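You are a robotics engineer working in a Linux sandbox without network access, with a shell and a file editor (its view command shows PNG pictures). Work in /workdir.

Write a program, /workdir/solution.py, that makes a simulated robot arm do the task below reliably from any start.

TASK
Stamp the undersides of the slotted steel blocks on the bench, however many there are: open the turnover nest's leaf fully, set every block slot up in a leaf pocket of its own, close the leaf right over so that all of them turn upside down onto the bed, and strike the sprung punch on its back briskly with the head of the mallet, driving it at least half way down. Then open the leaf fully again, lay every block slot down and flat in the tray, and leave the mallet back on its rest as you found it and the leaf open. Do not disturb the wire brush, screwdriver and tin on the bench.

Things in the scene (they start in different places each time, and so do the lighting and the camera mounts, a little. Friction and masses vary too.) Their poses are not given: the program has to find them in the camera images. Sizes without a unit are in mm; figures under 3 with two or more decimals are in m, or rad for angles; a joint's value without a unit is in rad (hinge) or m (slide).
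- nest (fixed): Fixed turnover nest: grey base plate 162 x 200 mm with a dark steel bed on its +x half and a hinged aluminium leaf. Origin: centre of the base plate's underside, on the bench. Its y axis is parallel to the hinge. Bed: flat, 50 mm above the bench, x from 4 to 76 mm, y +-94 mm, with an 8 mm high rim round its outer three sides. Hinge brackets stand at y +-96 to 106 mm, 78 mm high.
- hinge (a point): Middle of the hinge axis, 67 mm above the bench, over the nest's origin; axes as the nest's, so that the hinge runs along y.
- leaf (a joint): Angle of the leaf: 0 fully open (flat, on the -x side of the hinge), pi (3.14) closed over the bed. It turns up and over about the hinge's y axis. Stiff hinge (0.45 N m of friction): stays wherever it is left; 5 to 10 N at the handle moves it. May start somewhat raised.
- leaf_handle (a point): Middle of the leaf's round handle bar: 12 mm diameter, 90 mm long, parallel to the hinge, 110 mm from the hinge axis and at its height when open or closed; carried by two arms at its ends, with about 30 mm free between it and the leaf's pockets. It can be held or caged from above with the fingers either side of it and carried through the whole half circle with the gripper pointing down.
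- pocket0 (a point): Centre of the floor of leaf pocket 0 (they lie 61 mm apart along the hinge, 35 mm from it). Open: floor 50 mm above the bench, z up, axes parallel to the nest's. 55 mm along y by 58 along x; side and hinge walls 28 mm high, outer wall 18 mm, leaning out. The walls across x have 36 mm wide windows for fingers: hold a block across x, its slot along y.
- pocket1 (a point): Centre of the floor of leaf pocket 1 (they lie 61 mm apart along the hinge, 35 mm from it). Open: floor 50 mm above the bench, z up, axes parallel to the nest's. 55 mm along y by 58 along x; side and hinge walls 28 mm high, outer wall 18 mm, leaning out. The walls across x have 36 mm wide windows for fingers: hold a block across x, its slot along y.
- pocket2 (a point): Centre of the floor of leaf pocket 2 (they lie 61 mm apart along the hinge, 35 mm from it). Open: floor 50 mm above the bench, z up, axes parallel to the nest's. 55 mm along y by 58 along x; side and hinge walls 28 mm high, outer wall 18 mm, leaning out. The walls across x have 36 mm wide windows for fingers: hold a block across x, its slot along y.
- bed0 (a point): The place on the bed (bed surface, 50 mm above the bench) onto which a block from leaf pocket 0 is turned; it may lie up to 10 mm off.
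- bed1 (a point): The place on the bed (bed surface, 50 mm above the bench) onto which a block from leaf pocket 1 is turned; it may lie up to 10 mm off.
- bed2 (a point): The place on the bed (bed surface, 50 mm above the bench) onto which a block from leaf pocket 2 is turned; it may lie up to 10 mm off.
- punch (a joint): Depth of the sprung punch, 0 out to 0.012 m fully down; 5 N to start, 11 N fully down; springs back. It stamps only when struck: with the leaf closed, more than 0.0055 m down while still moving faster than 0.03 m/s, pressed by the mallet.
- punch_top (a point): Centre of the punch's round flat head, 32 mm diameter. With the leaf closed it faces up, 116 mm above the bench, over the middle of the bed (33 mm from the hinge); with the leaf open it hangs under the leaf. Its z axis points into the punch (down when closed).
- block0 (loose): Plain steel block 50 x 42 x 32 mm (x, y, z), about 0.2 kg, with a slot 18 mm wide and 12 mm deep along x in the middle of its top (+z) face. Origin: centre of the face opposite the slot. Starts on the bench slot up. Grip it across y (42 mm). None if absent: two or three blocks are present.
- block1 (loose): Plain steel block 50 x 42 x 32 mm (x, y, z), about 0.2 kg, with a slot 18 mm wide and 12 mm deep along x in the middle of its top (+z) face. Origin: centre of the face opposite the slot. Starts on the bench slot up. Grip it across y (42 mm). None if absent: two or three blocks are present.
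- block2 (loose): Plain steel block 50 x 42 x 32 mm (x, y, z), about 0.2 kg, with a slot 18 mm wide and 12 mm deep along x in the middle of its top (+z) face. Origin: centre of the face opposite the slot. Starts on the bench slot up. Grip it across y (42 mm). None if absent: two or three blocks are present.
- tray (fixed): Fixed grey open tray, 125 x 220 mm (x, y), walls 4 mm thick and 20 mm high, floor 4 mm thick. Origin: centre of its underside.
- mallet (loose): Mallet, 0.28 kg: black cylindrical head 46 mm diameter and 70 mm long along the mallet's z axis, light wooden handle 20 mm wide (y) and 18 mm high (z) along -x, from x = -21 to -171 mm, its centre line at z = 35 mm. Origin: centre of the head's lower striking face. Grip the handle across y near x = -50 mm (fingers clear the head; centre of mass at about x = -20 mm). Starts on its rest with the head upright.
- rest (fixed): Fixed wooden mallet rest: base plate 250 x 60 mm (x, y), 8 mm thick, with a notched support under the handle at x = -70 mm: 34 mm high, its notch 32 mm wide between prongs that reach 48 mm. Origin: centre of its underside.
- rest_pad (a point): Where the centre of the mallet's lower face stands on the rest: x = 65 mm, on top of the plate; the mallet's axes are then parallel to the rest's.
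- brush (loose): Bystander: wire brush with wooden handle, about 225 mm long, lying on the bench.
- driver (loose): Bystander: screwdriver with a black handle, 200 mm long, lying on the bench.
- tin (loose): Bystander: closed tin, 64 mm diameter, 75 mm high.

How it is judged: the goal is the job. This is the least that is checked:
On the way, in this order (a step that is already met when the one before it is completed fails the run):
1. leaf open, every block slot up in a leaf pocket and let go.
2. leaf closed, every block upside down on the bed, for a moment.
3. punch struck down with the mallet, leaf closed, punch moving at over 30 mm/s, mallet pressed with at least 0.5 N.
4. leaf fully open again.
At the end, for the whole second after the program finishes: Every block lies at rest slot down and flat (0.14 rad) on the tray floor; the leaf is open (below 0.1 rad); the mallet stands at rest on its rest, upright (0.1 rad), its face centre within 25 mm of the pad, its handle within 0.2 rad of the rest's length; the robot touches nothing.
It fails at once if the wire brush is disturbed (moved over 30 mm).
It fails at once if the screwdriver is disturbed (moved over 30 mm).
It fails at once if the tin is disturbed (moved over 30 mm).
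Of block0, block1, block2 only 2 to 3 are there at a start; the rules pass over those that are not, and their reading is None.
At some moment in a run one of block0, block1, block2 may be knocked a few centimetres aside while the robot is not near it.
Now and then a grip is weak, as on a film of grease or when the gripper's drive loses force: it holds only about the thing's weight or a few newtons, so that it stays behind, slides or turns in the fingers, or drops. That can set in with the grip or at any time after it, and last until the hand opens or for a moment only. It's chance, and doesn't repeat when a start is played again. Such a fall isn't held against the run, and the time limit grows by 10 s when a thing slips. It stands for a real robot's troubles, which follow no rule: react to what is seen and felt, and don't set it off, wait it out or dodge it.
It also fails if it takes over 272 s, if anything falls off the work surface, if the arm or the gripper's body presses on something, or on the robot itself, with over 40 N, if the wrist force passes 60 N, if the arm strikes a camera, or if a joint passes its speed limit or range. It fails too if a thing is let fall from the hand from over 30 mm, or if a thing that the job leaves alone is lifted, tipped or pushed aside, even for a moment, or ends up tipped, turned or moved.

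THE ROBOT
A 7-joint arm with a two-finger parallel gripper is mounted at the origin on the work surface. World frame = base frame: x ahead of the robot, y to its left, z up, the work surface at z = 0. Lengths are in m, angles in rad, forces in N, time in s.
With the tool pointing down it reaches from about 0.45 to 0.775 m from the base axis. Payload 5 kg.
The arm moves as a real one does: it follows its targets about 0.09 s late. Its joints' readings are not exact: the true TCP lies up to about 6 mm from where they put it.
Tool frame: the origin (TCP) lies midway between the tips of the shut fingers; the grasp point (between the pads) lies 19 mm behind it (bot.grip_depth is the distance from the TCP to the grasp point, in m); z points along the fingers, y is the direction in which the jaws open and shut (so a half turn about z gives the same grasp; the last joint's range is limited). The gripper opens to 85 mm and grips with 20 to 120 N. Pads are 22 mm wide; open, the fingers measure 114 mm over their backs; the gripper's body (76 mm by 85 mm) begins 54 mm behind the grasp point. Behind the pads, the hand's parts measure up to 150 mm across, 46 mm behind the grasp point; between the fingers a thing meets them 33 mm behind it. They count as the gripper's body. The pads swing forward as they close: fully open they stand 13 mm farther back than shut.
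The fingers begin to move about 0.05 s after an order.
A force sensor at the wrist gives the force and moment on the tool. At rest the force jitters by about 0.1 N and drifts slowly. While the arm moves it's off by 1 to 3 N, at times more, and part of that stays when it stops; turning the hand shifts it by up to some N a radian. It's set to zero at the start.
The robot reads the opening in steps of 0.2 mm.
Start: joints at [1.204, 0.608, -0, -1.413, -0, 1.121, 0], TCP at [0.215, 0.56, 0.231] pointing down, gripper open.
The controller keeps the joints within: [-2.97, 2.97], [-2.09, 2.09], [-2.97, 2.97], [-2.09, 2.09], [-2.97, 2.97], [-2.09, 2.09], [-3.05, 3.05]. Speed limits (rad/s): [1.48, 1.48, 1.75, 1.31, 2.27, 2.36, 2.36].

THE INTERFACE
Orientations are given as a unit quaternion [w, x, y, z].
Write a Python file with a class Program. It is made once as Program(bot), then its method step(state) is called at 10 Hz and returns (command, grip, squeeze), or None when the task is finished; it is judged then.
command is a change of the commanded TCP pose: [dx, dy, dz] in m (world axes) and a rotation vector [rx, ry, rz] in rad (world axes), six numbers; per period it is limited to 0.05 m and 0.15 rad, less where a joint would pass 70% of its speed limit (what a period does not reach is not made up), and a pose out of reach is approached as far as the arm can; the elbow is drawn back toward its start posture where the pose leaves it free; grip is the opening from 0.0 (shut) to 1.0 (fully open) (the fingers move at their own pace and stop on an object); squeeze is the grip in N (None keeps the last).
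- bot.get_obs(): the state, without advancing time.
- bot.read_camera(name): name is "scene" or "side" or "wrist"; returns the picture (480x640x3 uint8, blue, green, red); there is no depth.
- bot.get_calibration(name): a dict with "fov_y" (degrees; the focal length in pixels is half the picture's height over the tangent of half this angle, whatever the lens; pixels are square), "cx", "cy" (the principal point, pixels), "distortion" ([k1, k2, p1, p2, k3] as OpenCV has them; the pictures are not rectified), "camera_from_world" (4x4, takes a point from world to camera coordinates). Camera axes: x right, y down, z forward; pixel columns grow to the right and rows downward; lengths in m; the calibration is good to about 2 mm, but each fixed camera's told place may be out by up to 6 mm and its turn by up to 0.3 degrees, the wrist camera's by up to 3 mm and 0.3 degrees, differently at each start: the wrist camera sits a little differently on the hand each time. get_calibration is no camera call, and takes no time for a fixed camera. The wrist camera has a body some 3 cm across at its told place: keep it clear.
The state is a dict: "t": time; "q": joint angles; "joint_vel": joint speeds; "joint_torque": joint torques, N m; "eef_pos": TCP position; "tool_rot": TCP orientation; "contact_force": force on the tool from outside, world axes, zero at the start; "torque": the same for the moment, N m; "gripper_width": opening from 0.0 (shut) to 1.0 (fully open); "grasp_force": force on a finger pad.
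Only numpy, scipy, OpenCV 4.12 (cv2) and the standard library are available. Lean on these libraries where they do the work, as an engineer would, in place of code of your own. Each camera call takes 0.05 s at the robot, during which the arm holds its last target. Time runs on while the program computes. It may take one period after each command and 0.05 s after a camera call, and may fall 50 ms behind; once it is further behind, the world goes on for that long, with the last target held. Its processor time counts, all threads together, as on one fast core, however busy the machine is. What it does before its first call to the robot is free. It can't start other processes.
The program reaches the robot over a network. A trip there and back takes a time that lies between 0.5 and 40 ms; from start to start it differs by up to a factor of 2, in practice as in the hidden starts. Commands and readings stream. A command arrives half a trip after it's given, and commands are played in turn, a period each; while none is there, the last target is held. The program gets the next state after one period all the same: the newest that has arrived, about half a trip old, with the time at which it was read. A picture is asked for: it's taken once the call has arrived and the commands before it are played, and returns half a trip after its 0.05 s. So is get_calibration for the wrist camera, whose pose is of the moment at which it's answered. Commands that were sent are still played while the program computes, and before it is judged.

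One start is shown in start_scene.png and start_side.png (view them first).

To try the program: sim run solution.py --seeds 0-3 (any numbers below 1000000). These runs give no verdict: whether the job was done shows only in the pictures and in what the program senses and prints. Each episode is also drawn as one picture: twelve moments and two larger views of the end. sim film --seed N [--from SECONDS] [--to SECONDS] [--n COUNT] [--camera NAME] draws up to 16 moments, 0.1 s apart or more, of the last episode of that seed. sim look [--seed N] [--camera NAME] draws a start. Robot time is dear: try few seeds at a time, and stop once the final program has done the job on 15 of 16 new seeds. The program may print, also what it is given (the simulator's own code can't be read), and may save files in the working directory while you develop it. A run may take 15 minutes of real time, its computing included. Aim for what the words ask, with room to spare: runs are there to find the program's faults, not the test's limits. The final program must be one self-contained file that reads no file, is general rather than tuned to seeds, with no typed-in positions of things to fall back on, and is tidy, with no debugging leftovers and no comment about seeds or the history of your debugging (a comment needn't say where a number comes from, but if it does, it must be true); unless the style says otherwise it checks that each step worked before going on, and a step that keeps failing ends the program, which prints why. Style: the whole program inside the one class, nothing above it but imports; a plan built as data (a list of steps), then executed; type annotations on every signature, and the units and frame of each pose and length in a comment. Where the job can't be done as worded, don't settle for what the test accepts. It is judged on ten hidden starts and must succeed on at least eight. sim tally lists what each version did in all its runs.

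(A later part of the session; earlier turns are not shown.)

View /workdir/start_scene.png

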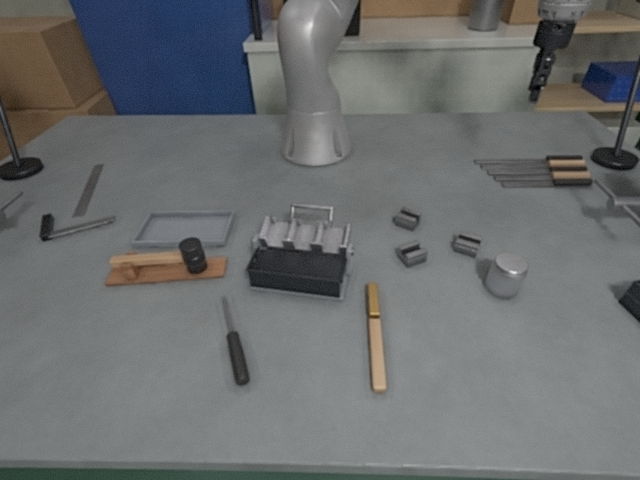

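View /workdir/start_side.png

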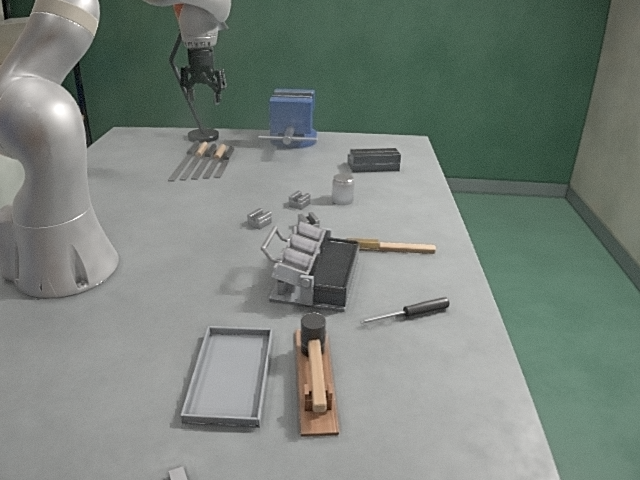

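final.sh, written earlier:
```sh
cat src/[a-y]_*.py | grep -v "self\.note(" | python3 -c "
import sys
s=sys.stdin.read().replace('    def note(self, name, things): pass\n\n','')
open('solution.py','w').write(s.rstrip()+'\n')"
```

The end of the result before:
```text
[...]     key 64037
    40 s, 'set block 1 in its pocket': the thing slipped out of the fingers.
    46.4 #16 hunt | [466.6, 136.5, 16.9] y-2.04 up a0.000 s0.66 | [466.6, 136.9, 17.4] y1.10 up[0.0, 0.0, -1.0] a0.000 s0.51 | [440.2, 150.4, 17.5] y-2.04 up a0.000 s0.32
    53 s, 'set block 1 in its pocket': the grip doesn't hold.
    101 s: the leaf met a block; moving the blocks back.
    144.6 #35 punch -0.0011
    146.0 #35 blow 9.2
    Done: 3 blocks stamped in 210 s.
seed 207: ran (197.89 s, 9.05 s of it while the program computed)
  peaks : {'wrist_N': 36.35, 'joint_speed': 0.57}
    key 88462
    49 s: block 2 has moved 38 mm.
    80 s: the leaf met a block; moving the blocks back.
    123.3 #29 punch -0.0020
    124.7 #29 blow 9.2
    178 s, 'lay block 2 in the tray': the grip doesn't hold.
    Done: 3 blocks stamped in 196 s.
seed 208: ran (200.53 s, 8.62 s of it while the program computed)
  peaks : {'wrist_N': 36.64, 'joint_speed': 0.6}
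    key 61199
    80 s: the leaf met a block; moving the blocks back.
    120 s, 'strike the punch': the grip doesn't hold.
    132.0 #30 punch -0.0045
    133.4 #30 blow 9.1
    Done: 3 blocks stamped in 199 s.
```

```bash
cd /workdir; python3 lg.py 72336 99.3 103; grep -E "held|touch|nest" last.txt | sed -n 1,22p | cut -c1-250; python3 lg.py 61199 130.5 133.6
```

```text
99.34 [629.1 -29.6 169.5] [629.3 -29.6 170.2] F [ 0.1  0.7 -2.4] M [-9.1 -1.  -2.3] w18.4 g97.7
99.44 [629.2 -29.6 170. ] [629.3 -29.6 170.2] F [ 0.1  0.4 -2.3] M [-8.9 -1.6 -3.2] w18.4 g97.7
99.54 [629.2 -29.6 170.1] [629.3 -29.6 168.4] F [-0.1  0.5 -2.4] M [-7.6 -0.4 -0.5] w18.4 g97.7
99.64 [629.2 -29.6 169.6] [629.3 -29.6 164.8] F [-0.   0.3 -2.3] M [-7.4 -1.8  0.5] w18.4 g97.7
99.74 [629.2 -29.6 167.6] [629.3 -29.6 159.4] F [ 0.1 -0.2 -2. ] M [-10.    1.6  -3.2] w18.4 g97.7
99.84 [629.2 -29.6 163.7] [629.3 -29.6 154. ] F [-0.4 -0.1 -2.2] M [-8.1 -1.3  0.1] w18.4 g97.7
99.94 [629.2 -29.6 158.5] [629.3 -29.6 148.6] F [-0.   0.2 -2. ] M [-7.6 -0.   2. ] w18.4 g97.7
100.04 [629.2 -29.6 153.1] [629.3 -29.6 145. ] F [ 0.1 -0.  -2.4] M [-7.7  0.6 -0.5] w18.4 g97.7
100.14 [629.1 -29.6 148.1] [629.3 -29.6 143.2] F [-0.1  0.1 -2.4] M [-9.  -0.8 -1.5] w18.4 g97.7
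100.24 [629.1 -29.6 144.8] [629.3 -29.6 142.9] F [ 0.1  0.1 -2.5] M [-9.3 -0.2 -1. ] w18.4 g97.7
100.34 [629.1 -29.6 143.2] [629.3 -29.6 142.3] F [-0.3  0.5 -3.1] M [-8.7 -0.4  0.5] w18.4 g97.7
100.44 [629.2 -29.6 142.6] [629.3 -29.6 141.4] F [-0.2  0.1 -2.2] M [-8.5  0.4  0.6] w18.4 g97.7
100.54 [629.2 -29.6 142. ] [629.3 -29.6 140.5] F [-0.1  0.3 -2. ] M [-7.8 -2.4 -0.1] w18.4 g97.7
100.64 [629.2 -29.6 141.2] [629.3 -29.6 139.6] F [ 0.  -0.2 -2.2] M [-8.2 -0.3 -0.8] w18.4 g97.7
100.74 [629.2 -29.6 140.3] [629.3 -29.6 138.8] F [ 0.1  0.3 -2.2] M [-7.4 -1.1  1. ] w18.4 g97.7
100.84 [629.2 -29.6 139.4] [629.3 -29.6 137.9] F [ 0.2  0.1 -2.1] M [-6.9 -0.4  0.4] w18.4 g97.7
100.94 [629.2 -29.6 138.5] [629.3 -29.6 137. ] F [-0.1  0.5 -2.2] M [-9.   1.1  0.9] w18.4 g97.7
101.04 [629.2 -29.6 137.6] [629.3 -29.6 136.1] F [-0.   0.7 -2.2] M [-9.7 -0.8 -2.3] w18.4 g97.7
101.14 [629.2 -29.6 136.8] [629.3 -29.6 135.2] F [-0.   0.2 -2.2] M [-7.2  1.2 -1.1] w18.4 g97.7
101.24 [629.2 -29.7 136. ] [629.3 -29.6 136. ] F [-0.7 -0.9  2.5] M [-18.9  25.7   2.7] w18.4 g98.2
101.34 [629.2 -29.7 135.6] [629.3 -29.6 138.2] F [-0.7 -0.7  2.2] M [-19.9  21.    2.8] w18.4 g98.2
101.44 [629.2 -29.7 136.5] [629.3 -29.6 142.7] F [ 0.6  0.5 -2.1] M [-2.  -7.1  0.8] w18.4 g97.8
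101.54 [629.1 -29.6 139. ] [629.3 -29.6 149.3] F [-0.   0.4 -2.7] M [-10.9   0.9  -1.5] w18.4 g97.8
101.64 [629.1 -29.6 143.7] [629.3 -29.6 153.8] F [-0.2 -0.1 -3.1] M [-8.  -0.3  0. ] w18.4 g97.8
101.74 [629.2 -29.6 149.6] [629.3 -29.6 156. ] F [-0.2  0.2 -2.5] M [-8.2 -1.1  0.3] w18.4 g97.8
101.84 [629.2 -29.6 153.8] [629.3 -29.6 156. ] F [ 0.5  0.1 -2. ] M [-7.4 -0.   2.7] w18.4 g97.8
101.94 [629.3 -29.6 155.7] [629.3 -29.6 156. ] F [-0.3  0.2 -2.6] M [-7.8 -4.4  0.4] w18.4 g97.8
102.04 [629.2 -29.6 155.9] [629.3 -29.6 150. ] F [-0.4  0.3 -3.1] M [-6.  -1.6 -1.4] w18.4 g97.8
102.14 [629.3 -29.6 154.4] [629.3 -29.6 139. ] F [-0.   0.2 -1.6] M [-7.2 -1.1 -0.4] w18.4 g97.8
102.24 [629.4 -29.6 147.8] [629.3 -29.6 126.5] F [-0.7  1.3 -1.6] M [-7.  -1.7 -0.5] w18.4 g97.8
102.34 [629.3 -29.6 136.9] [629.3 -29.6 126.5] F [-0.6  0.4 -2.8] M [-6.6 -2.6 -0.5] w18.4 g97.8
102.44 [629.3 -29.8 127.9] [629.3 -29.6 126.5] F [ 0.9 -1.7  3.8] M [-27.8 -30.5  -5.3] w18.4 g98.7
102.54 [629.3 -29.8 126.7] [629.3 -29.6 126.5] F [-0.3 -1.6  6.6] M [-22.5  15.9   2. ] w18.4 g98.8
102.64 [629.4 -29.8 126.7] [629.3 -29.6 126.5] F [-0.7 -2.   6.7] M [-23.1  23.3   3. ] w18.4 g98.8
102.74 [629.4 -29.8 126.7] [629.3 -29.6 133.1] F [-0.9 -1.9  6.9] M [-23.2  25.9   5.4] w18.4 g98.8
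102.84 [629.3 -29.8 128.4] [629.3 -29.6 146.2] F [-0.  -1.6  4.4] M [-20.7   3.7  -0. ] w18.4 g98.8
102.94 [629.2 -29.7 135.8] [629.3 -29.6 159.4] F [ 1.1 -0.3  0.3] M [ -4.9 -11.4  -0.8] w18.4 g98.4
    10.6 #5 nest | [594.4, 17.1, 2.3] y0.03 up a0.403 s0.54
    18.9 #6 nest | [594.6, 17.2, 2.1] y0.03 up a0.010 s0.65
    26.3 #9 held | [602.4, 229.3, 29.5] y1.05 up a0.000 s0.55 | [603.0, 230.3, 31.0] y1.05 up[0.02, 0.0, 1.0] a0.000 s0.59 | [602.8, 229.1, 30.3] y1.05 up a0.000 s0.55
    28.2 #10 held | [560.2, 16.3, 105.6] y1.60 up a0.000 s0.52 | [559.8, 18.1, 109.1] y1.60 up a0.000 s0.60 | [559.6, 16.3, 106.0] y1.60 up a0.000 s0.52
    31.6 #10 touch -0.0015
    39.8 #13 held | [440.3, 247.2, 29.0] y1.14 up a0.000 s0.58 | [440.7, 248.1, 30.0] y1.14 up[0.03, 0.0, 1.0] a0.000 s0.64 | [440.6, 247.0, 30.3] y1.14 up a0.000 s0.58
    41.6 #14 held | [558.4, 77.2, 105.5] y1.60 up a0.000 s0.44 | [558.2, 78.9, 108.6] y1.60 up[0.02, 0.0, 1.0] a0.000 s0.53 | [558.0, 77.2, 106.0] y1.60 up a0.000 s0.44
    45.0 #14 touch -0.0012
    89.5 #19 nest | [593.6, 17.4, 2.9] y0.03 up a3.132 s0.66
    96.9 #22 held | [615.3, -245.0, 21.3] y1.63 up a0.000 s0.47 | [615.2, -246.2, 21.5] y1.63 up a0.000 s0.72 | [615.2, -245.0, 22.2] y1.63 up a0.000 s0.47
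    99.0 #23 held | [626.3, 18.4, 146.6] y1.63 up a0.000 s0.39 | [626.7, 11.8, 149.2] y1.63 up[-0.09, 0.0, 1.0] a0.000 s0.47 | [626.5, 18.4, 148.8] y1.63 up a0.000 s0.39
    105.2 #24 held | [615.0, -244.7, 48.1] y1.63 up a0.000 s0.41 | [615.1, -245.8, 47.4] y1.63 up a0.000 s0.70 | [615.0, -244.7, 45.1] y1.63 up a0.000 s0.41
    108.8 #24 touch 0.0002
    122.8 #26 nest | [594.6, 17.1, 1.7] y0.03 up a0.012 s0.64
    128.6 #28 held | [633.5, 18.5, 79.6] y1.60 up[-0.0, -0.0, -1.0] a0.000 s0.57 | [633.4, 18.0, 79.4] y1.60 up[0.06, -0.0, -1.0] a0.000 s0.62 | [632.9, 18.4, 80.0] y1.60 up[-0.0, -0.0, -1.0] a0.000 s0.57
    131.2 #29 held | [437.8, -364.0, 64.3] y1.57 up[0.0, -0.0, -1.0] a0.000 s0.44 | [437.8, -364.7, 63.8] y1.57 up[0.05, -0.0, -1.0] a0.000 s0.61 | [437.7, -364.0, 64.2] y1.57 up[0.0, -0.0, -1.0] a0.000 s0.44
    134.7 #29 touch -0.0010
    143.7 #32 held | [631.4, 80.5, 79.6] y1.59 up[-0.0, -0.0, -1.0] a0.000 s0.66 | [631.4, 80.4, 79.8] y1.59 up[0.06, -0.0, -1.0] a0.000 s0.56 | [630.9, 80.5, 80.0] y1.59 up[-0.0, -0.0, -1.0] a0.000 s0.66
    146.3 #33 held | [437.8, -296.0, 64.3] y1.57 up[0.0, -0.0, -1.0] a0.000 s0.55 | [437.8, -296.7, 63.8] y1.57 up[0.05, -0.0, -1.0] a0.000 s0.62 | [437.6, -296.0, 64.2] y1.57 up[0.0, -0.0, -1.0] a0.000 s0.55
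    149.8 #33 touch -0.0013
    10.7 #5 nest | [590.9, 0.2, 1.9] y-0.13 up a0.259 s0.60
    18.3 #6 nest | [591.3, -0.0, 1.8] y-0.13 up a0.016 s0.58
130.58 [619.5 -21.6 159.2] [619.5 -21.6 149.3] F [-0.5  0.1 -2.4] M [-6.9 -0.9 -1.3] w18.2 g97.7
130.68 [619.5 -21.6 153.8] [619.5 -21.6 145.7] F [ 0.4 -0.1 -3. ] M [-6.4 -0.4  0.2] w18.2 g97.7
130.78 [619.5 -21.6 148.9] [619.5 -21.6 143.9] F [ 0.2  0.3 -3.1] M [-8.8  0.4  2.2] w18.2 g97.7
130.88 [619.5 -21.6 145.5] [619.5 -21.6 143.6] F [ 0.7  0.1 -2.3] M [-6.7  2.2 -0.2] w18.2 g97.7
130.98 [619.5 -21.6 143.9] [619.5 -21.6 143. ] F [ 0.7  0.1 -3. ] M [-6.7  1.5  1.1] w18.2 g97.7
131.08 [619.5 -21.6 143.4] [619.5 -21.6 142.1] F [ 0.5  0.5 -2.4] M [-7.5  0.9 -0.7] w18.2 g97.7
131.18 [619.5 -21.6 142.8] [619.5 -21.6 141.2] F [ 0.3  0.2 -2.6] M [-9.1  1.  -0.5] w18.2 g97.7
131.28 [619.5 -21.6 141.9] [619.5 -21.6 140.4] F [ 0.   0.2 -2. ] M [-9.3 -0.4  0.3] w18.2 g97.7
131.38 [619.5 -21.6 141.1] [619.5 -21.6 139.5] F [ 0.   0.1 -2.3] M [-8.9  1.7  1. ] w18.2 g97.7
131.48 [619.5 -21.6 140.2] [619.5 -21.6 138.6] F [ 0.3  0.1 -2.7] M [-8.3 -0.   1.8] w18.2 g97.7
131.58 [619.5 -21.6 139.3] [619.5 -21.6 137.7] F [ 0.   0.2 -2.5] M [-9.5 -0.3  2.2] w18.2 g97.7
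131.68 [619.5 -21.6 138.4] [619.5 -21.6 136.8] F [-0.   0.2 -2.7] M [-9.2  0.6  1.1] w18.2 g97.7
131.78 [619.5 -21.6 137.5] [619.5 -21.6 135.9] F [ 0.2  0.5 -2.4] M [-6.7  0.9  0.7] w18.2 g97.7
131.88 [619.5 -21.7 136.8] [619.5 -21.6 136.8] F [-0.6 -1.   2. ] M [-14.9  24.6   3.7] w18.2 g98.1
131.98 [619.5 -21.7 136.3] [619.5 -21.6 139. ] F [-0.3 -1.1  1.6] M [-16.8  20.4   3. ] w18.2 g98.1
132.08 [619.5 -21.7 137.3] [619.5 -21.6 143.4] F [ 0.9  0.1 -2.5] M [-8.8 -1.1 -0.7] w18.2 g97.8
132.18 [619.4 -21.6 139.8] [619.5 -21.6 150.1] F [ 0.1 -0.2 -2.6] M [-7.6  1.8  1.3] w18.2 g97.8
132.28 [619.4 -21.6 144.6] [619.5 -21.6 154.5] F [-0.2 -0.1 -3.1] M [-6.5  0.8  0.5] w18.2 g97.8
132.38 [619.5 -21.6 150.5] [619.5 -21.6 156.8] F [ 0.1 -0.2 -2.2] M [-6.6 -0.4 -1.7] w18.2 g97.8
132.48 [619.6 -21.6 154.6] [619.5 -21.6 156.8] F [-0.1 -0.  -1.9] M [-6.6  1.3  1. ] w18.2 g97.8
132.58 [619.6 -21.6 156.5] [619.5 -21.6 156.8] F [-0.1  0.1 -2.1] M [-7.2  0.6  0.5] w18.2 g97.8
132.68 [619.5 -21.6 156.7] [619.5 -21.6 150.8] F [ 0.3 -0.1 -2.6] M [-8.1  1.1  0.7] w18.2 g97.8
132.78 [619.7 -21.6 155.3] [619.5 -21.6 139.8] F [ 0.1  0.1 -1.4] M [-6.4 -0.8  1. ] w18.2 g97.8
132.88 [619.7 -21.6 148.6] [619.5 -21.6 127.3] F [ 0.1 -0.3 -1.1] M [-7.  -0.7  0. ] w18.2 g97.8
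132.98 [619.6 -21.6 137.7] [619.5 -21.6 127.3] F [-0.3 -0.4 -2.1] M [-8.5  1.4 -0.1] w18.2 g97.8
133.08 [619.6 -21.8 128.7] [619.5 -21.6 127.3] F [ 1.4 -2.1  3.9] M [-27.3 -28.   -3.6] w18.2 g98.7
133.18 [619.7 -21.8 127.6] [619.5 -21.6 127.3] F [-1.  -2.2  6.6] M [-22.4  17.    3.8] w18.2 g98.8
133.28 [619.7 -21.8 127.5] [619.5 -21.6 127.3] F [-1.  -2.5  6.7] M [-21.7  27.    3.1] w18.2 g98.8
133.38 [619.7 -21.8 127.6] [619.5 -21.6 133.8] F [-1.1 -2.1  6.4] M [-21.4  26.9   4.1] w18.2 g98.8
133.48 [619.6 -21.8 129.2] [619.5 -21.6 147. ] F [ 0.3 -1.5  4.5] M [-20.    5.2   1. ] w18.2 g98.8
133.58 [619.6 -21.7 136.7] [619.5 -21.6 160.2] F [ 0.7 -0.8  0.4] M [-6.2 -9.5 -0.9] w18.2 g98.4
```

```bash
cd /workdir; sh final.sh; awk 'length>100' solution.py; md5sum solution.py; mv final.txt final1.txt; cat > fr.sh <<'E'
sim run solution.py --seeds $1 | tee -a final.txt | sed 's/(forces smoothed.*limit)//' | grep -v "drawn\|printed"
E
sh fr.sh 300-303
```

```text
acd22658194461af5aacb2660169eece  solution.py
seed 300: ran (190.22 s, 8.73 s of it while the program computed)
  peaks : {'wrist_N': 35.81, 'joint_speed': 0.59}
    80 s: the leaf met a block; moving the blocks back.
    Done: 3 blocks stamped in 189 s.
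seed 301: ran (156.96 s, 6.98 s of it while the program computed)
  peaks : {'wrist_N': 33.49, 'joint_speed': 0.56}
    66 s: the leaf met a block; moving the blocks back.
    Done: 2 blocks stamped in 156 s.
seed 302: ran (199.66 s, 8.93 s of it while the program computed)
  peaks : {'wrist_N': 30.55, 'joint_speed': 0.59}
    54 s, 'set block 2 in its pocket': the grip doesn't hold.
    88 s: the leaf met a block; moving the blocks back.
    Done: 3 blocks stamped in 198 s.
seed 303: ran (161.2 s, 6.72 s of it while the program computed)
  peaks : {'wrist_N': 31.79, 'joint_speed': 0.58}
    64 s: the leaf met a block; moving the blocks back.
    97 s, 'strike the punch': the grip doesn't hold.
    Done: 2 blocks stamped in 160 s.
4 run
```

```bash
cd /workdir; sh fr.sh 304-307; python3 ends.py 300 301 302 303 304 305 306 307
```

View /workdir/pics/ends.png

```text
seed 304: ran (151.77 s, 6.91 s of it while the program computed)
  peaks : {'wrist_N': 38.19, 'joint_speed': 0.58}
    61 s: the leaf met a block; moving the blocks back.
    Done: 2 blocks stamped in 150 s.
seed 305: ran (193.34 s, 8.98 s of it while the program computed)
  peaks : {'wrist_N': 36.9, 'joint_speed': 0.54}
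    49 s: block 2 has moved 44 mm.
    81 s: the leaf met a block; moving the blocks back.
    Done: 3 blocks stamped in 192 s.
seed 306: ran (191.58 s, 8.45 s of it while the program computed)
  peaks : {'wrist_N': 34.47, 'joint_speed': 0.59}
    80 s: the leaf met a block; moving the blocks back.
    Done: 3 blocks stamped in 190 s.
seed 307: ran (196.67 s, 8.61 s of it while the program computed)
  peaks : {'wrist_N': 33.47, 'joint_speed': 0.56}
    78 s: the leaf met a block; moving the blocks back.
    177 s, 'lay block 2 in the tray': the grip doesn't hold.
    Done: 3 blocks stamped in 195 s.
4 run
```

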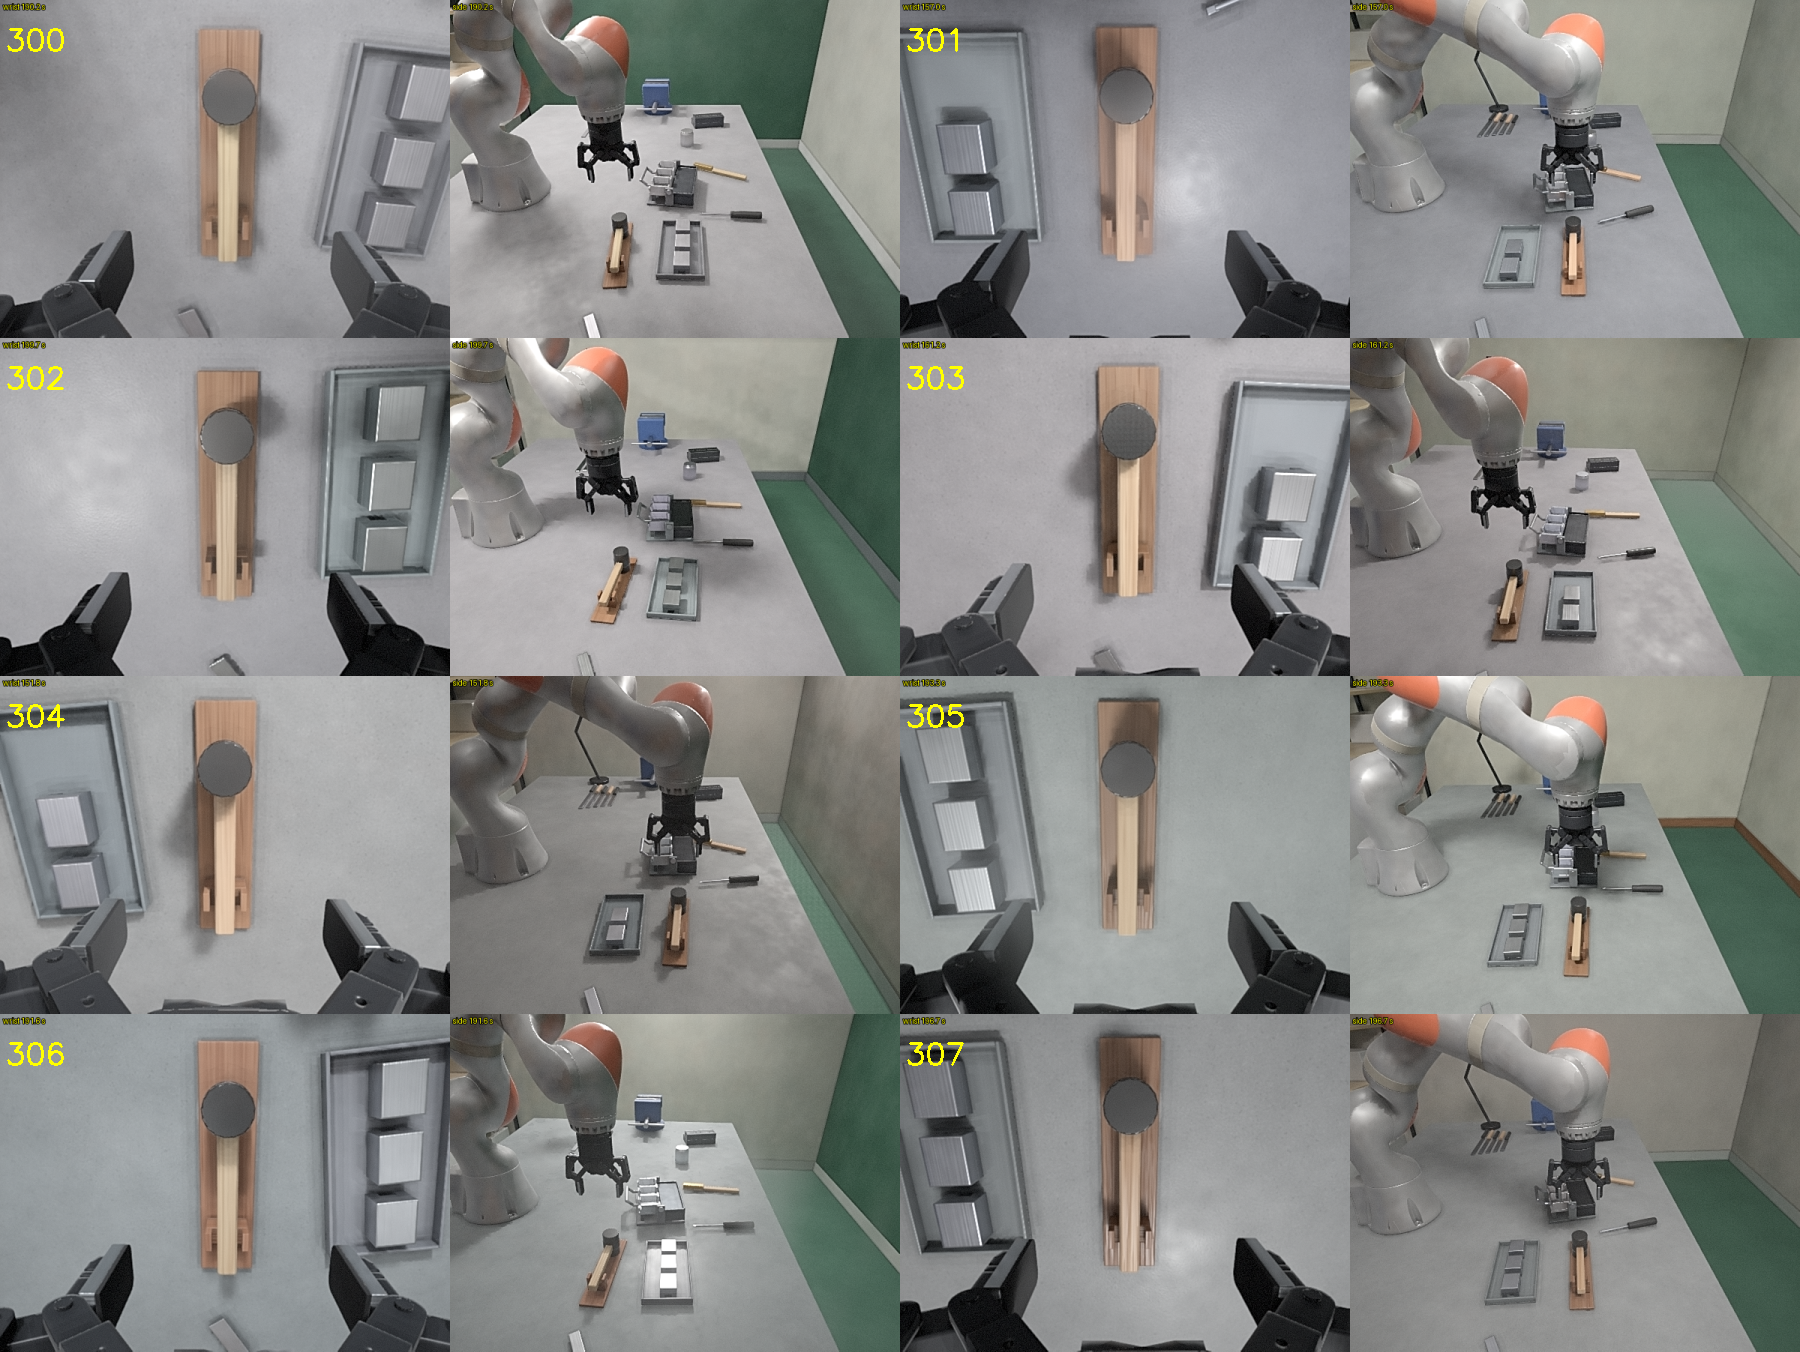

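```bash
cd /workdir; sh fr.sh 308-311
```

```text
seed 308: ran (190.94 s, 9.01 s of it while the program computed)
  peaks : {'wrist_N': 37.17, 'joint_speed': 0.58}
    49 s: block 2 has moved 36 mm.
    81 s: the leaf met a block; moving the blocks back.
    Done: 3 blocks stamped in 190 s.
seed 309: ran (154.51 s, 6.88 s of it while the program computed)
  peaks : {'wrist_N': 34.72, 'joint_speed': 0.61}
    64 s: the leaf met a block; moving the blocks back.
    Done: 2 blocks stamped in 153 s.
seed 310: ran (198.09 s, 9.56 s of it while the program computed)
  peaks : {'wrist_N': 38.38, 'joint_speed': 0.61}
    79 s: the leaf met a block; moving the blocks back.
    111 s, 'close the leaf': the leaf stands at 3.19 rad.
    Done: 3 blocks stamped in 197 s.
seed 311: ran (197.9 s, 8.88 s of it while the program computed)
  peaks : {'wrist_N': 33.5, 'joint_speed': 0.59}
    24 s, 'set block 0 in its pocket': the grip doesn't hold.
    42 s: block 1 has moved 31 mm.
    88 s: the leaf met a block; moving the blocks back.
    Done: 3 blocks stamped in 197 s.
4 run
```

```bash
cd /workdir; sh fr.sh 312-315; python3 ends.py 308 309 310 311 312 313 314 315; sim tally | tail -8
```

View /workdir/pics/ends.png

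```text
seed 312: ran (192.2 s, 8.68 s of it while the program computed)
  peaks : {'wrist_N': 31.31, 'joint_speed': 0.56}
    35 s: block 1 has moved 29 mm.
    82 s: the leaf met a block; moving the blocks back.
    Done: 3 blocks stamped in 191 s.
seed 313: ran (152.31 s, 7.03 s of it while the program computed)
  peaks : {'wrist_N': 32.45, 'joint_speed': 0.61}
    64 s: the leaf met a block; moving the blocks back.
    Done: 2 blocks stamped in 151 s.
seed 314: ran (97.32 s, 5.61 s of it while the program computed)
  peaks : {'wrist_N': 21.97, 'joint_speed': 0.54}
    27 s, 'set block 0 in its pocket': the block has turned in the fingers.
    48 s, 'set block 0 in its pocket': the block has turned in the fingers.
    69 s, 'set block 0 in its pocket': the block has turned in the fingers.
    90 s, 'set block 0 in its pocket': the block has turned in the fingers.
    Stopped: 'set block 0 in its pocket' failed 4 times; last, the block has turned in the fingers.
seed 315: ran (156.14 s, 7.18 s of it while the program computed)
  peaks : {'wrist_N': 32.22, 'joint_speed': 0.6}
    64 s: the leaf met a block; moving the blocks back.
    Done: 2 blocks stamped in 155 s.
4 run
version 13, dev.py: 4 runs, on seeds 10-13; peak wrist force 67 N, highest fall 113 mm, largest shift of a thing to be left alone 13 mm
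version 14, dev.py: 4 runs, on seeds 20-23; peak wrist force 36 N, highest fall 7 mm, largest shift of a thing to be left alone 0 mm
version 15, solution.py: 4 runs, on seeds 100-103; peak wrist force 47 N, highest fall 6 mm, largest shift of a thing to be left alone 0 mm
version 16, dev.py: 1 runs, on seeds 102; peak wrist force 35 N, highest fall 5 mm, largest shift of a thing to be left alone 0 mm
version 17, dev.py: 5 runs, on seeds 10-11,201,205,207; peak wrist force 70 N, highest fall 72 mm, largest shift of a thing to be left alone 0 mm
version 18, solution.py: 8 runs, on seeds 200-207; peak wrist force 71 N, highest fall 4 mm, largest shift of a thing to be left alone 0 mm
version 19, dev.py: 4 runs, on seeds 201,205,207-208; peak wrist force 37 N, highest fall 65 mm, largest shift of a thing to be left alone 0 mm
version 20, solution.py as it stands: 16 runs, on seeds 300-315; peak wrist force 38 N, highest fall 5 mm, largest shift of a thing to be left alone 0 mm
```

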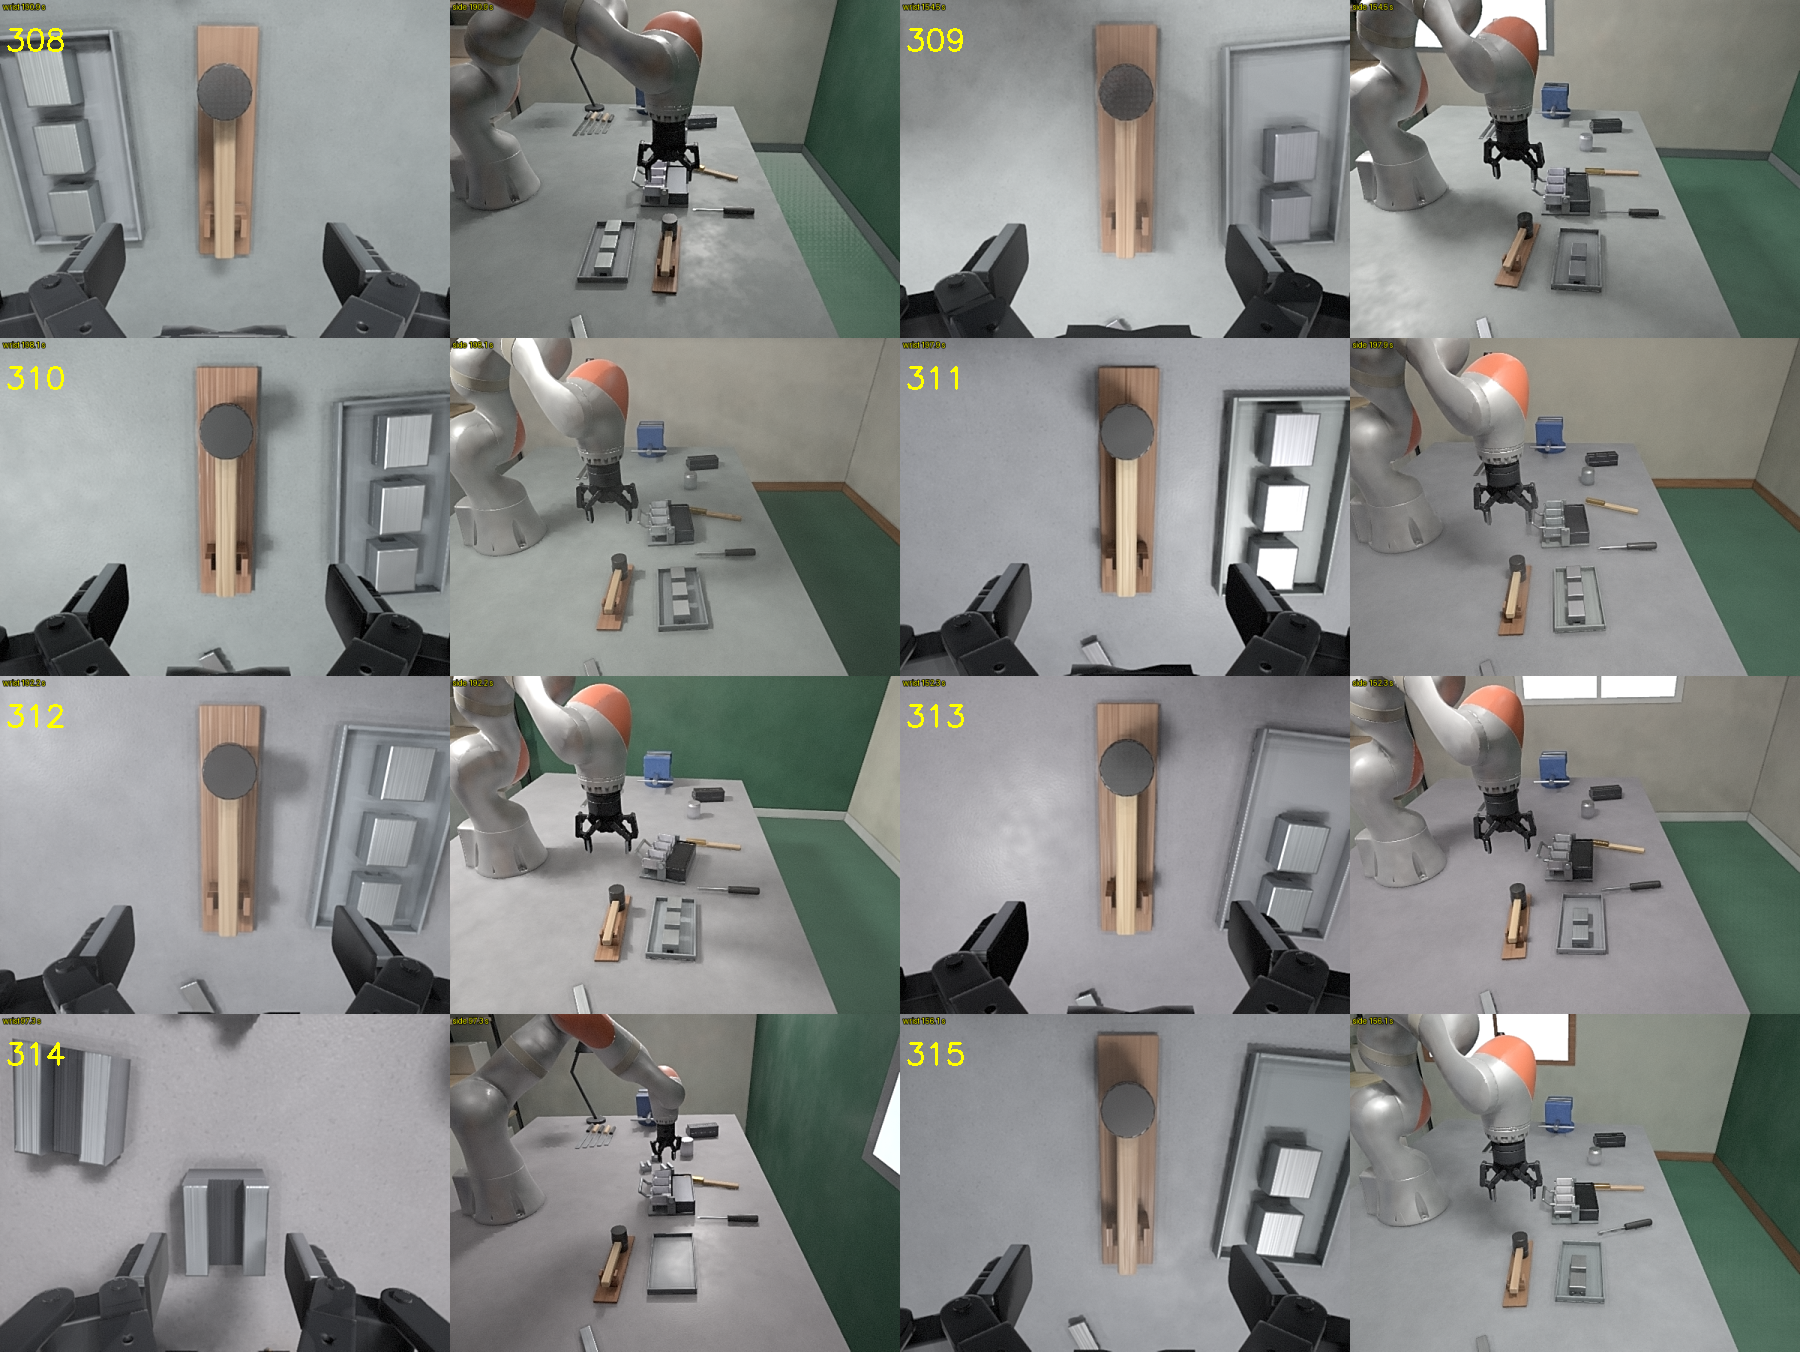

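```bash
cd /workdir; sim film --seed 314 --from 22 --to 28 --n 8 --camera wrist; cp $(ls -t pics/part_*_314.png | head -1) pics/t.png; python3 - <<'E'
import cv2,glob,os,numpy as np
ims=[]
for s in '301 303 304 309 313 315'.split():
    im=cv2.imread(max(glob.glob(f'pics/film_*_{s}.png'),key=os.path.getmtime))
    r=np.vstack([im[60:200,0:300],im[510:650,900:1200]]); r=cv2.resize(r,None,fx=2,fy=2,interpolation=cv2.INTER_CUBIC); cv2.putText(r,s,(5,30),0,1,(0,255,255),2); ims.append(r)
cv2.imwrite('pics/t2.png',np.vstack([np.hstack(ims[:3]),np.hstack(ims[3:])]))
E
md5sum solution.py; grep -n -i "seed\|note\|debug\|open(" solution.py; wc -l solution.py; grep -c "leaf met" final.txt; grep -c "doesn't hold" final.txt; grep -c "has moved" final.txt
```

View /workdir/pics/t.png

View /workdir/pics/t2.png

```text
picture: /workdir/pics/part_6_314.png
acd22658194461af5aacb2660169eece  solution.py
1016:    def check_leaf_open(self) -> Motion:
1414 solution.py
15
4
4
```

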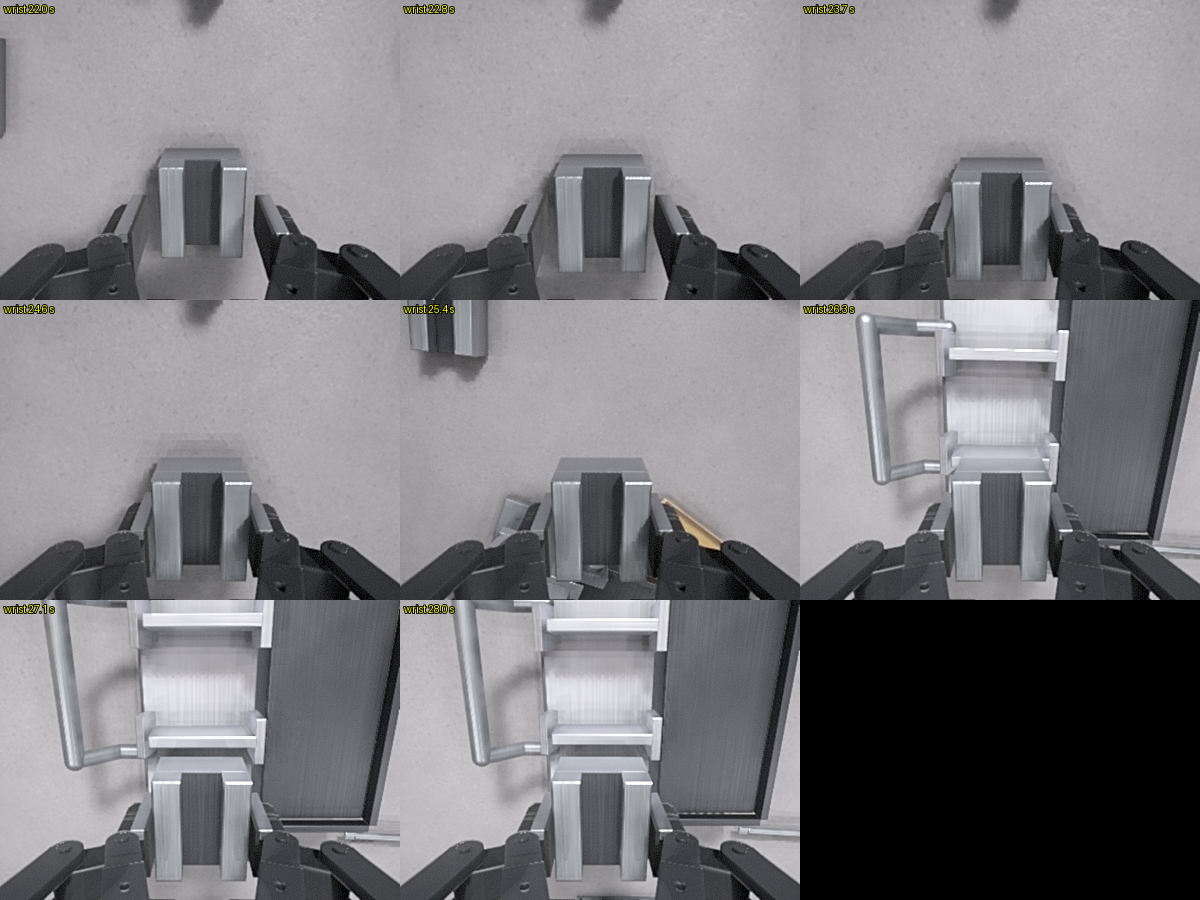

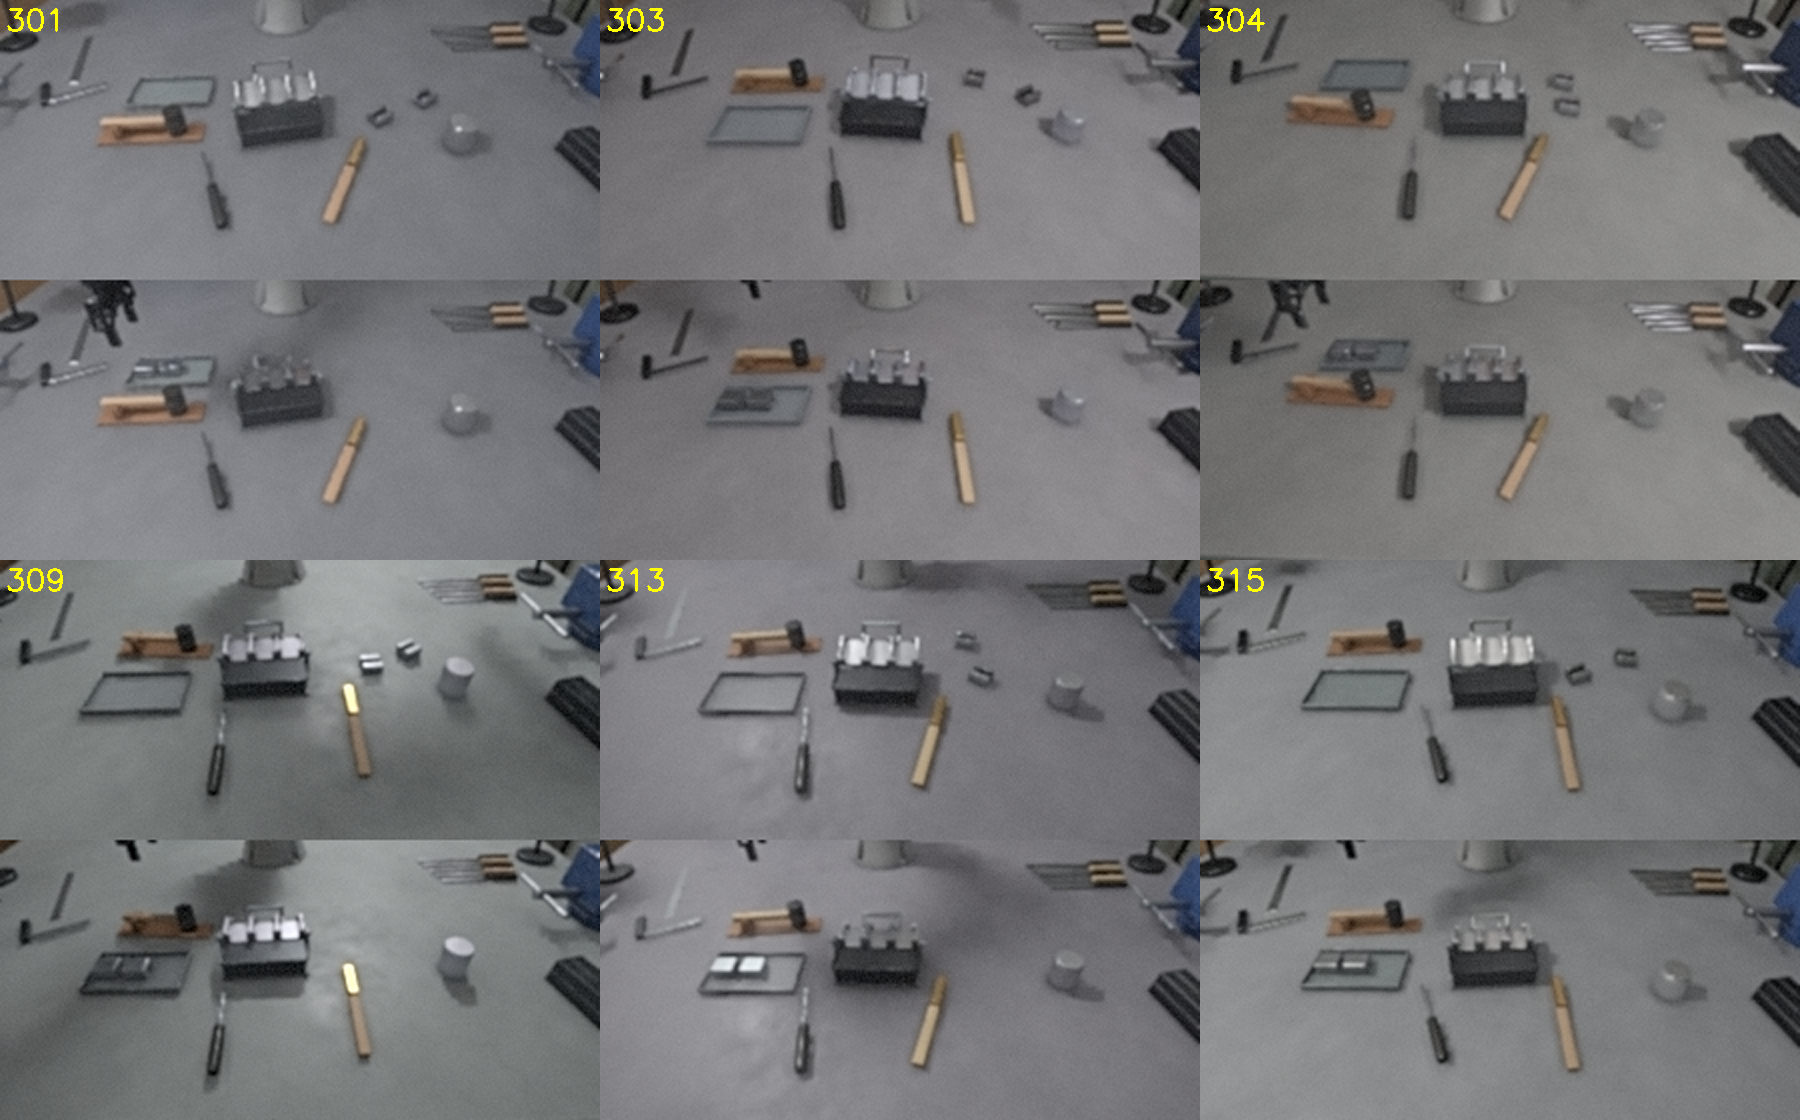

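```bash
cd /workdir; python3 - <<'E'
import pickle,glob,numpy as np
for f in sorted(glob.glob('data/r_*.pkl')):
    s,l,n=pickle.load(open(f,'rb')); t=[x for x in n if x[1]=='tin']
    if t: print(f[7:-4],[(np.round(p[:2,3]*1e3).tolist(),round(sc,2)) for p,a,sc,_ in t[0][2][:2]])
E
sim film --seed 314 --from 1.5 --to 5 --n 4 --camera wrist; cp $(ls -t pics/part_*_314.png | head -1) pics/t.png
```

View /workdir/pics/t.png

```text
21148 [([630.0, 414.0], np.float64(0.54)), ([546.0, 31.0], np.float64(0.31))]
27778 [([643.0, 418.0], np.float64(0.37)), ([526.0, 50.0], np.float64(0.27))]
2876 [([655.0, 414.0], np.float64(0.37)), ([523.0, 28.0], np.float64(0.32))]
31510 [([543.0, 33.0], np.float64(0.35)), ([655.0, 409.0], np.float64(0.4))]
33184 [([654.0, 409.0], np.float64(0.45)), ([531.0, -9.0], np.float64(0.3))]
42018 [([665.0, 430.0], np.float64(0.43)), ([528.0, 16.0], np.float64(0.29))]
4722 [([530.0, -47.0], np.float64(0.33)), ([635.0, 438.0], np.float64(0.36))]
50916 [([632.0, 418.0], np.float64(0.32)), ([529.0, 32.0], np.float64(0.25))]
57205 [([661.0, 432.0], np.float64(0.45)), ([526.0, -2.0], np.float64(0.24))]
59950 [([659.0, 416.0], np.float64(0.32)), ([546.0, -22.0], np.float64(0.27))]
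61199 [([660.0, 446.0], np.float64(0.41)), ([548.0, 89.0], np.float64(0.32))]
64037 [([631.0, 407.0], np.float64(0.47)), ([549.0, 1.0], np.float64(0.25))]
68646 [([648.0, 439.0], np.float64(0.41)), ([459.0, 260.0], np.float64(0.25))]
72336 [([647.0, 433.0], np.float64(0.37)), ([553.0, 20.0], np.float64(0.32))]
76896 [([652.0, 438.0], np.float64(0.37)), ([548.0, 3.0], np.float64(0.31))]
78248 [([654.0, 426.0], np.float64(0.4)), ([547.0, -24.0], np.float64(0.27))]
79648 [([659.0, 435.0], np.float64(0.36)), ([551.0, 9.0], np.float64(0.3))]
88462 [([648.0, 415.0], np.float64(0.87)), ([527.0, -45.0], np.float64(0.31))]
89482 [([654.0, 438.0], np.float64(0.39)), ([550.0, 26.0], np.float64(0.31))]
94259 [([643.0, 445.0], np.float64(0.4)), ([533.0, 393.0], np.float64(0.22))]
picture: /workdir/pics/part_7_314.png
```

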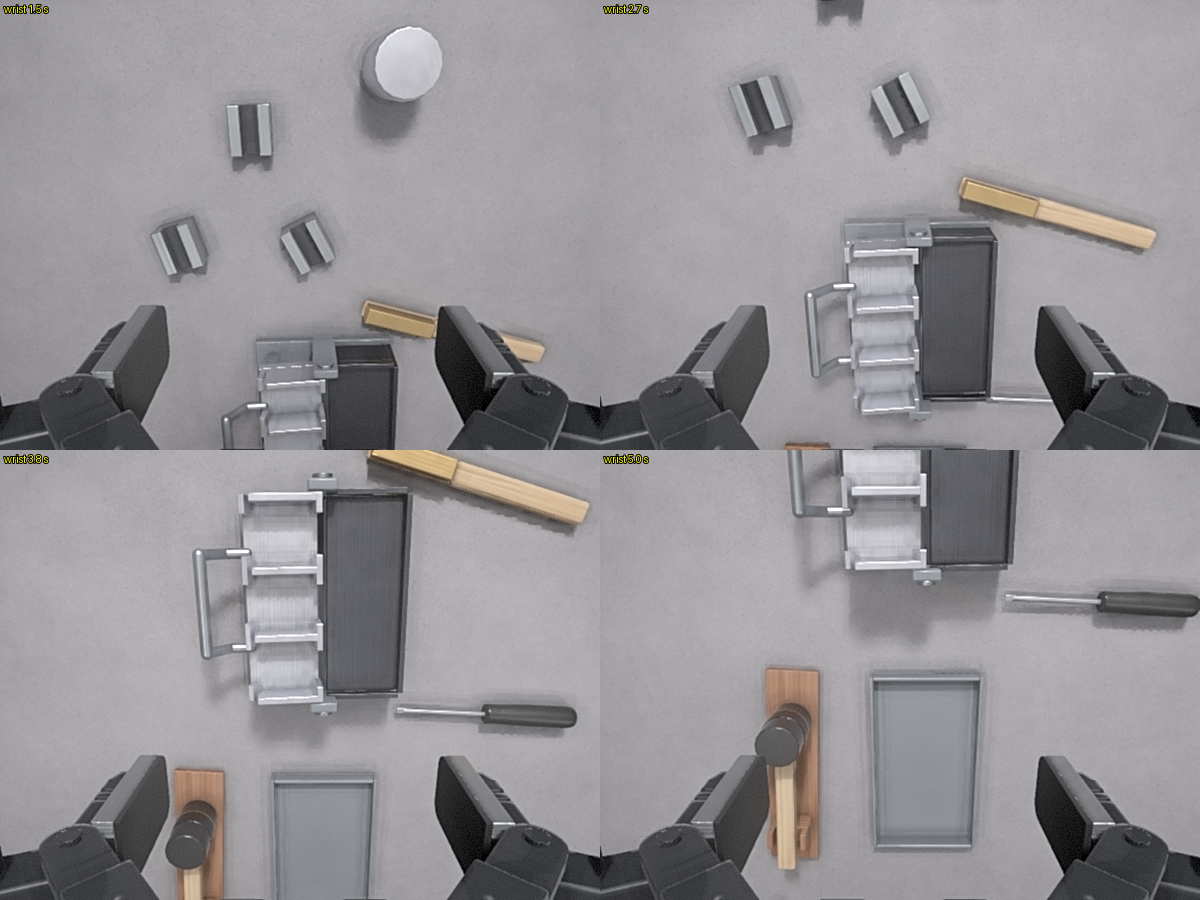

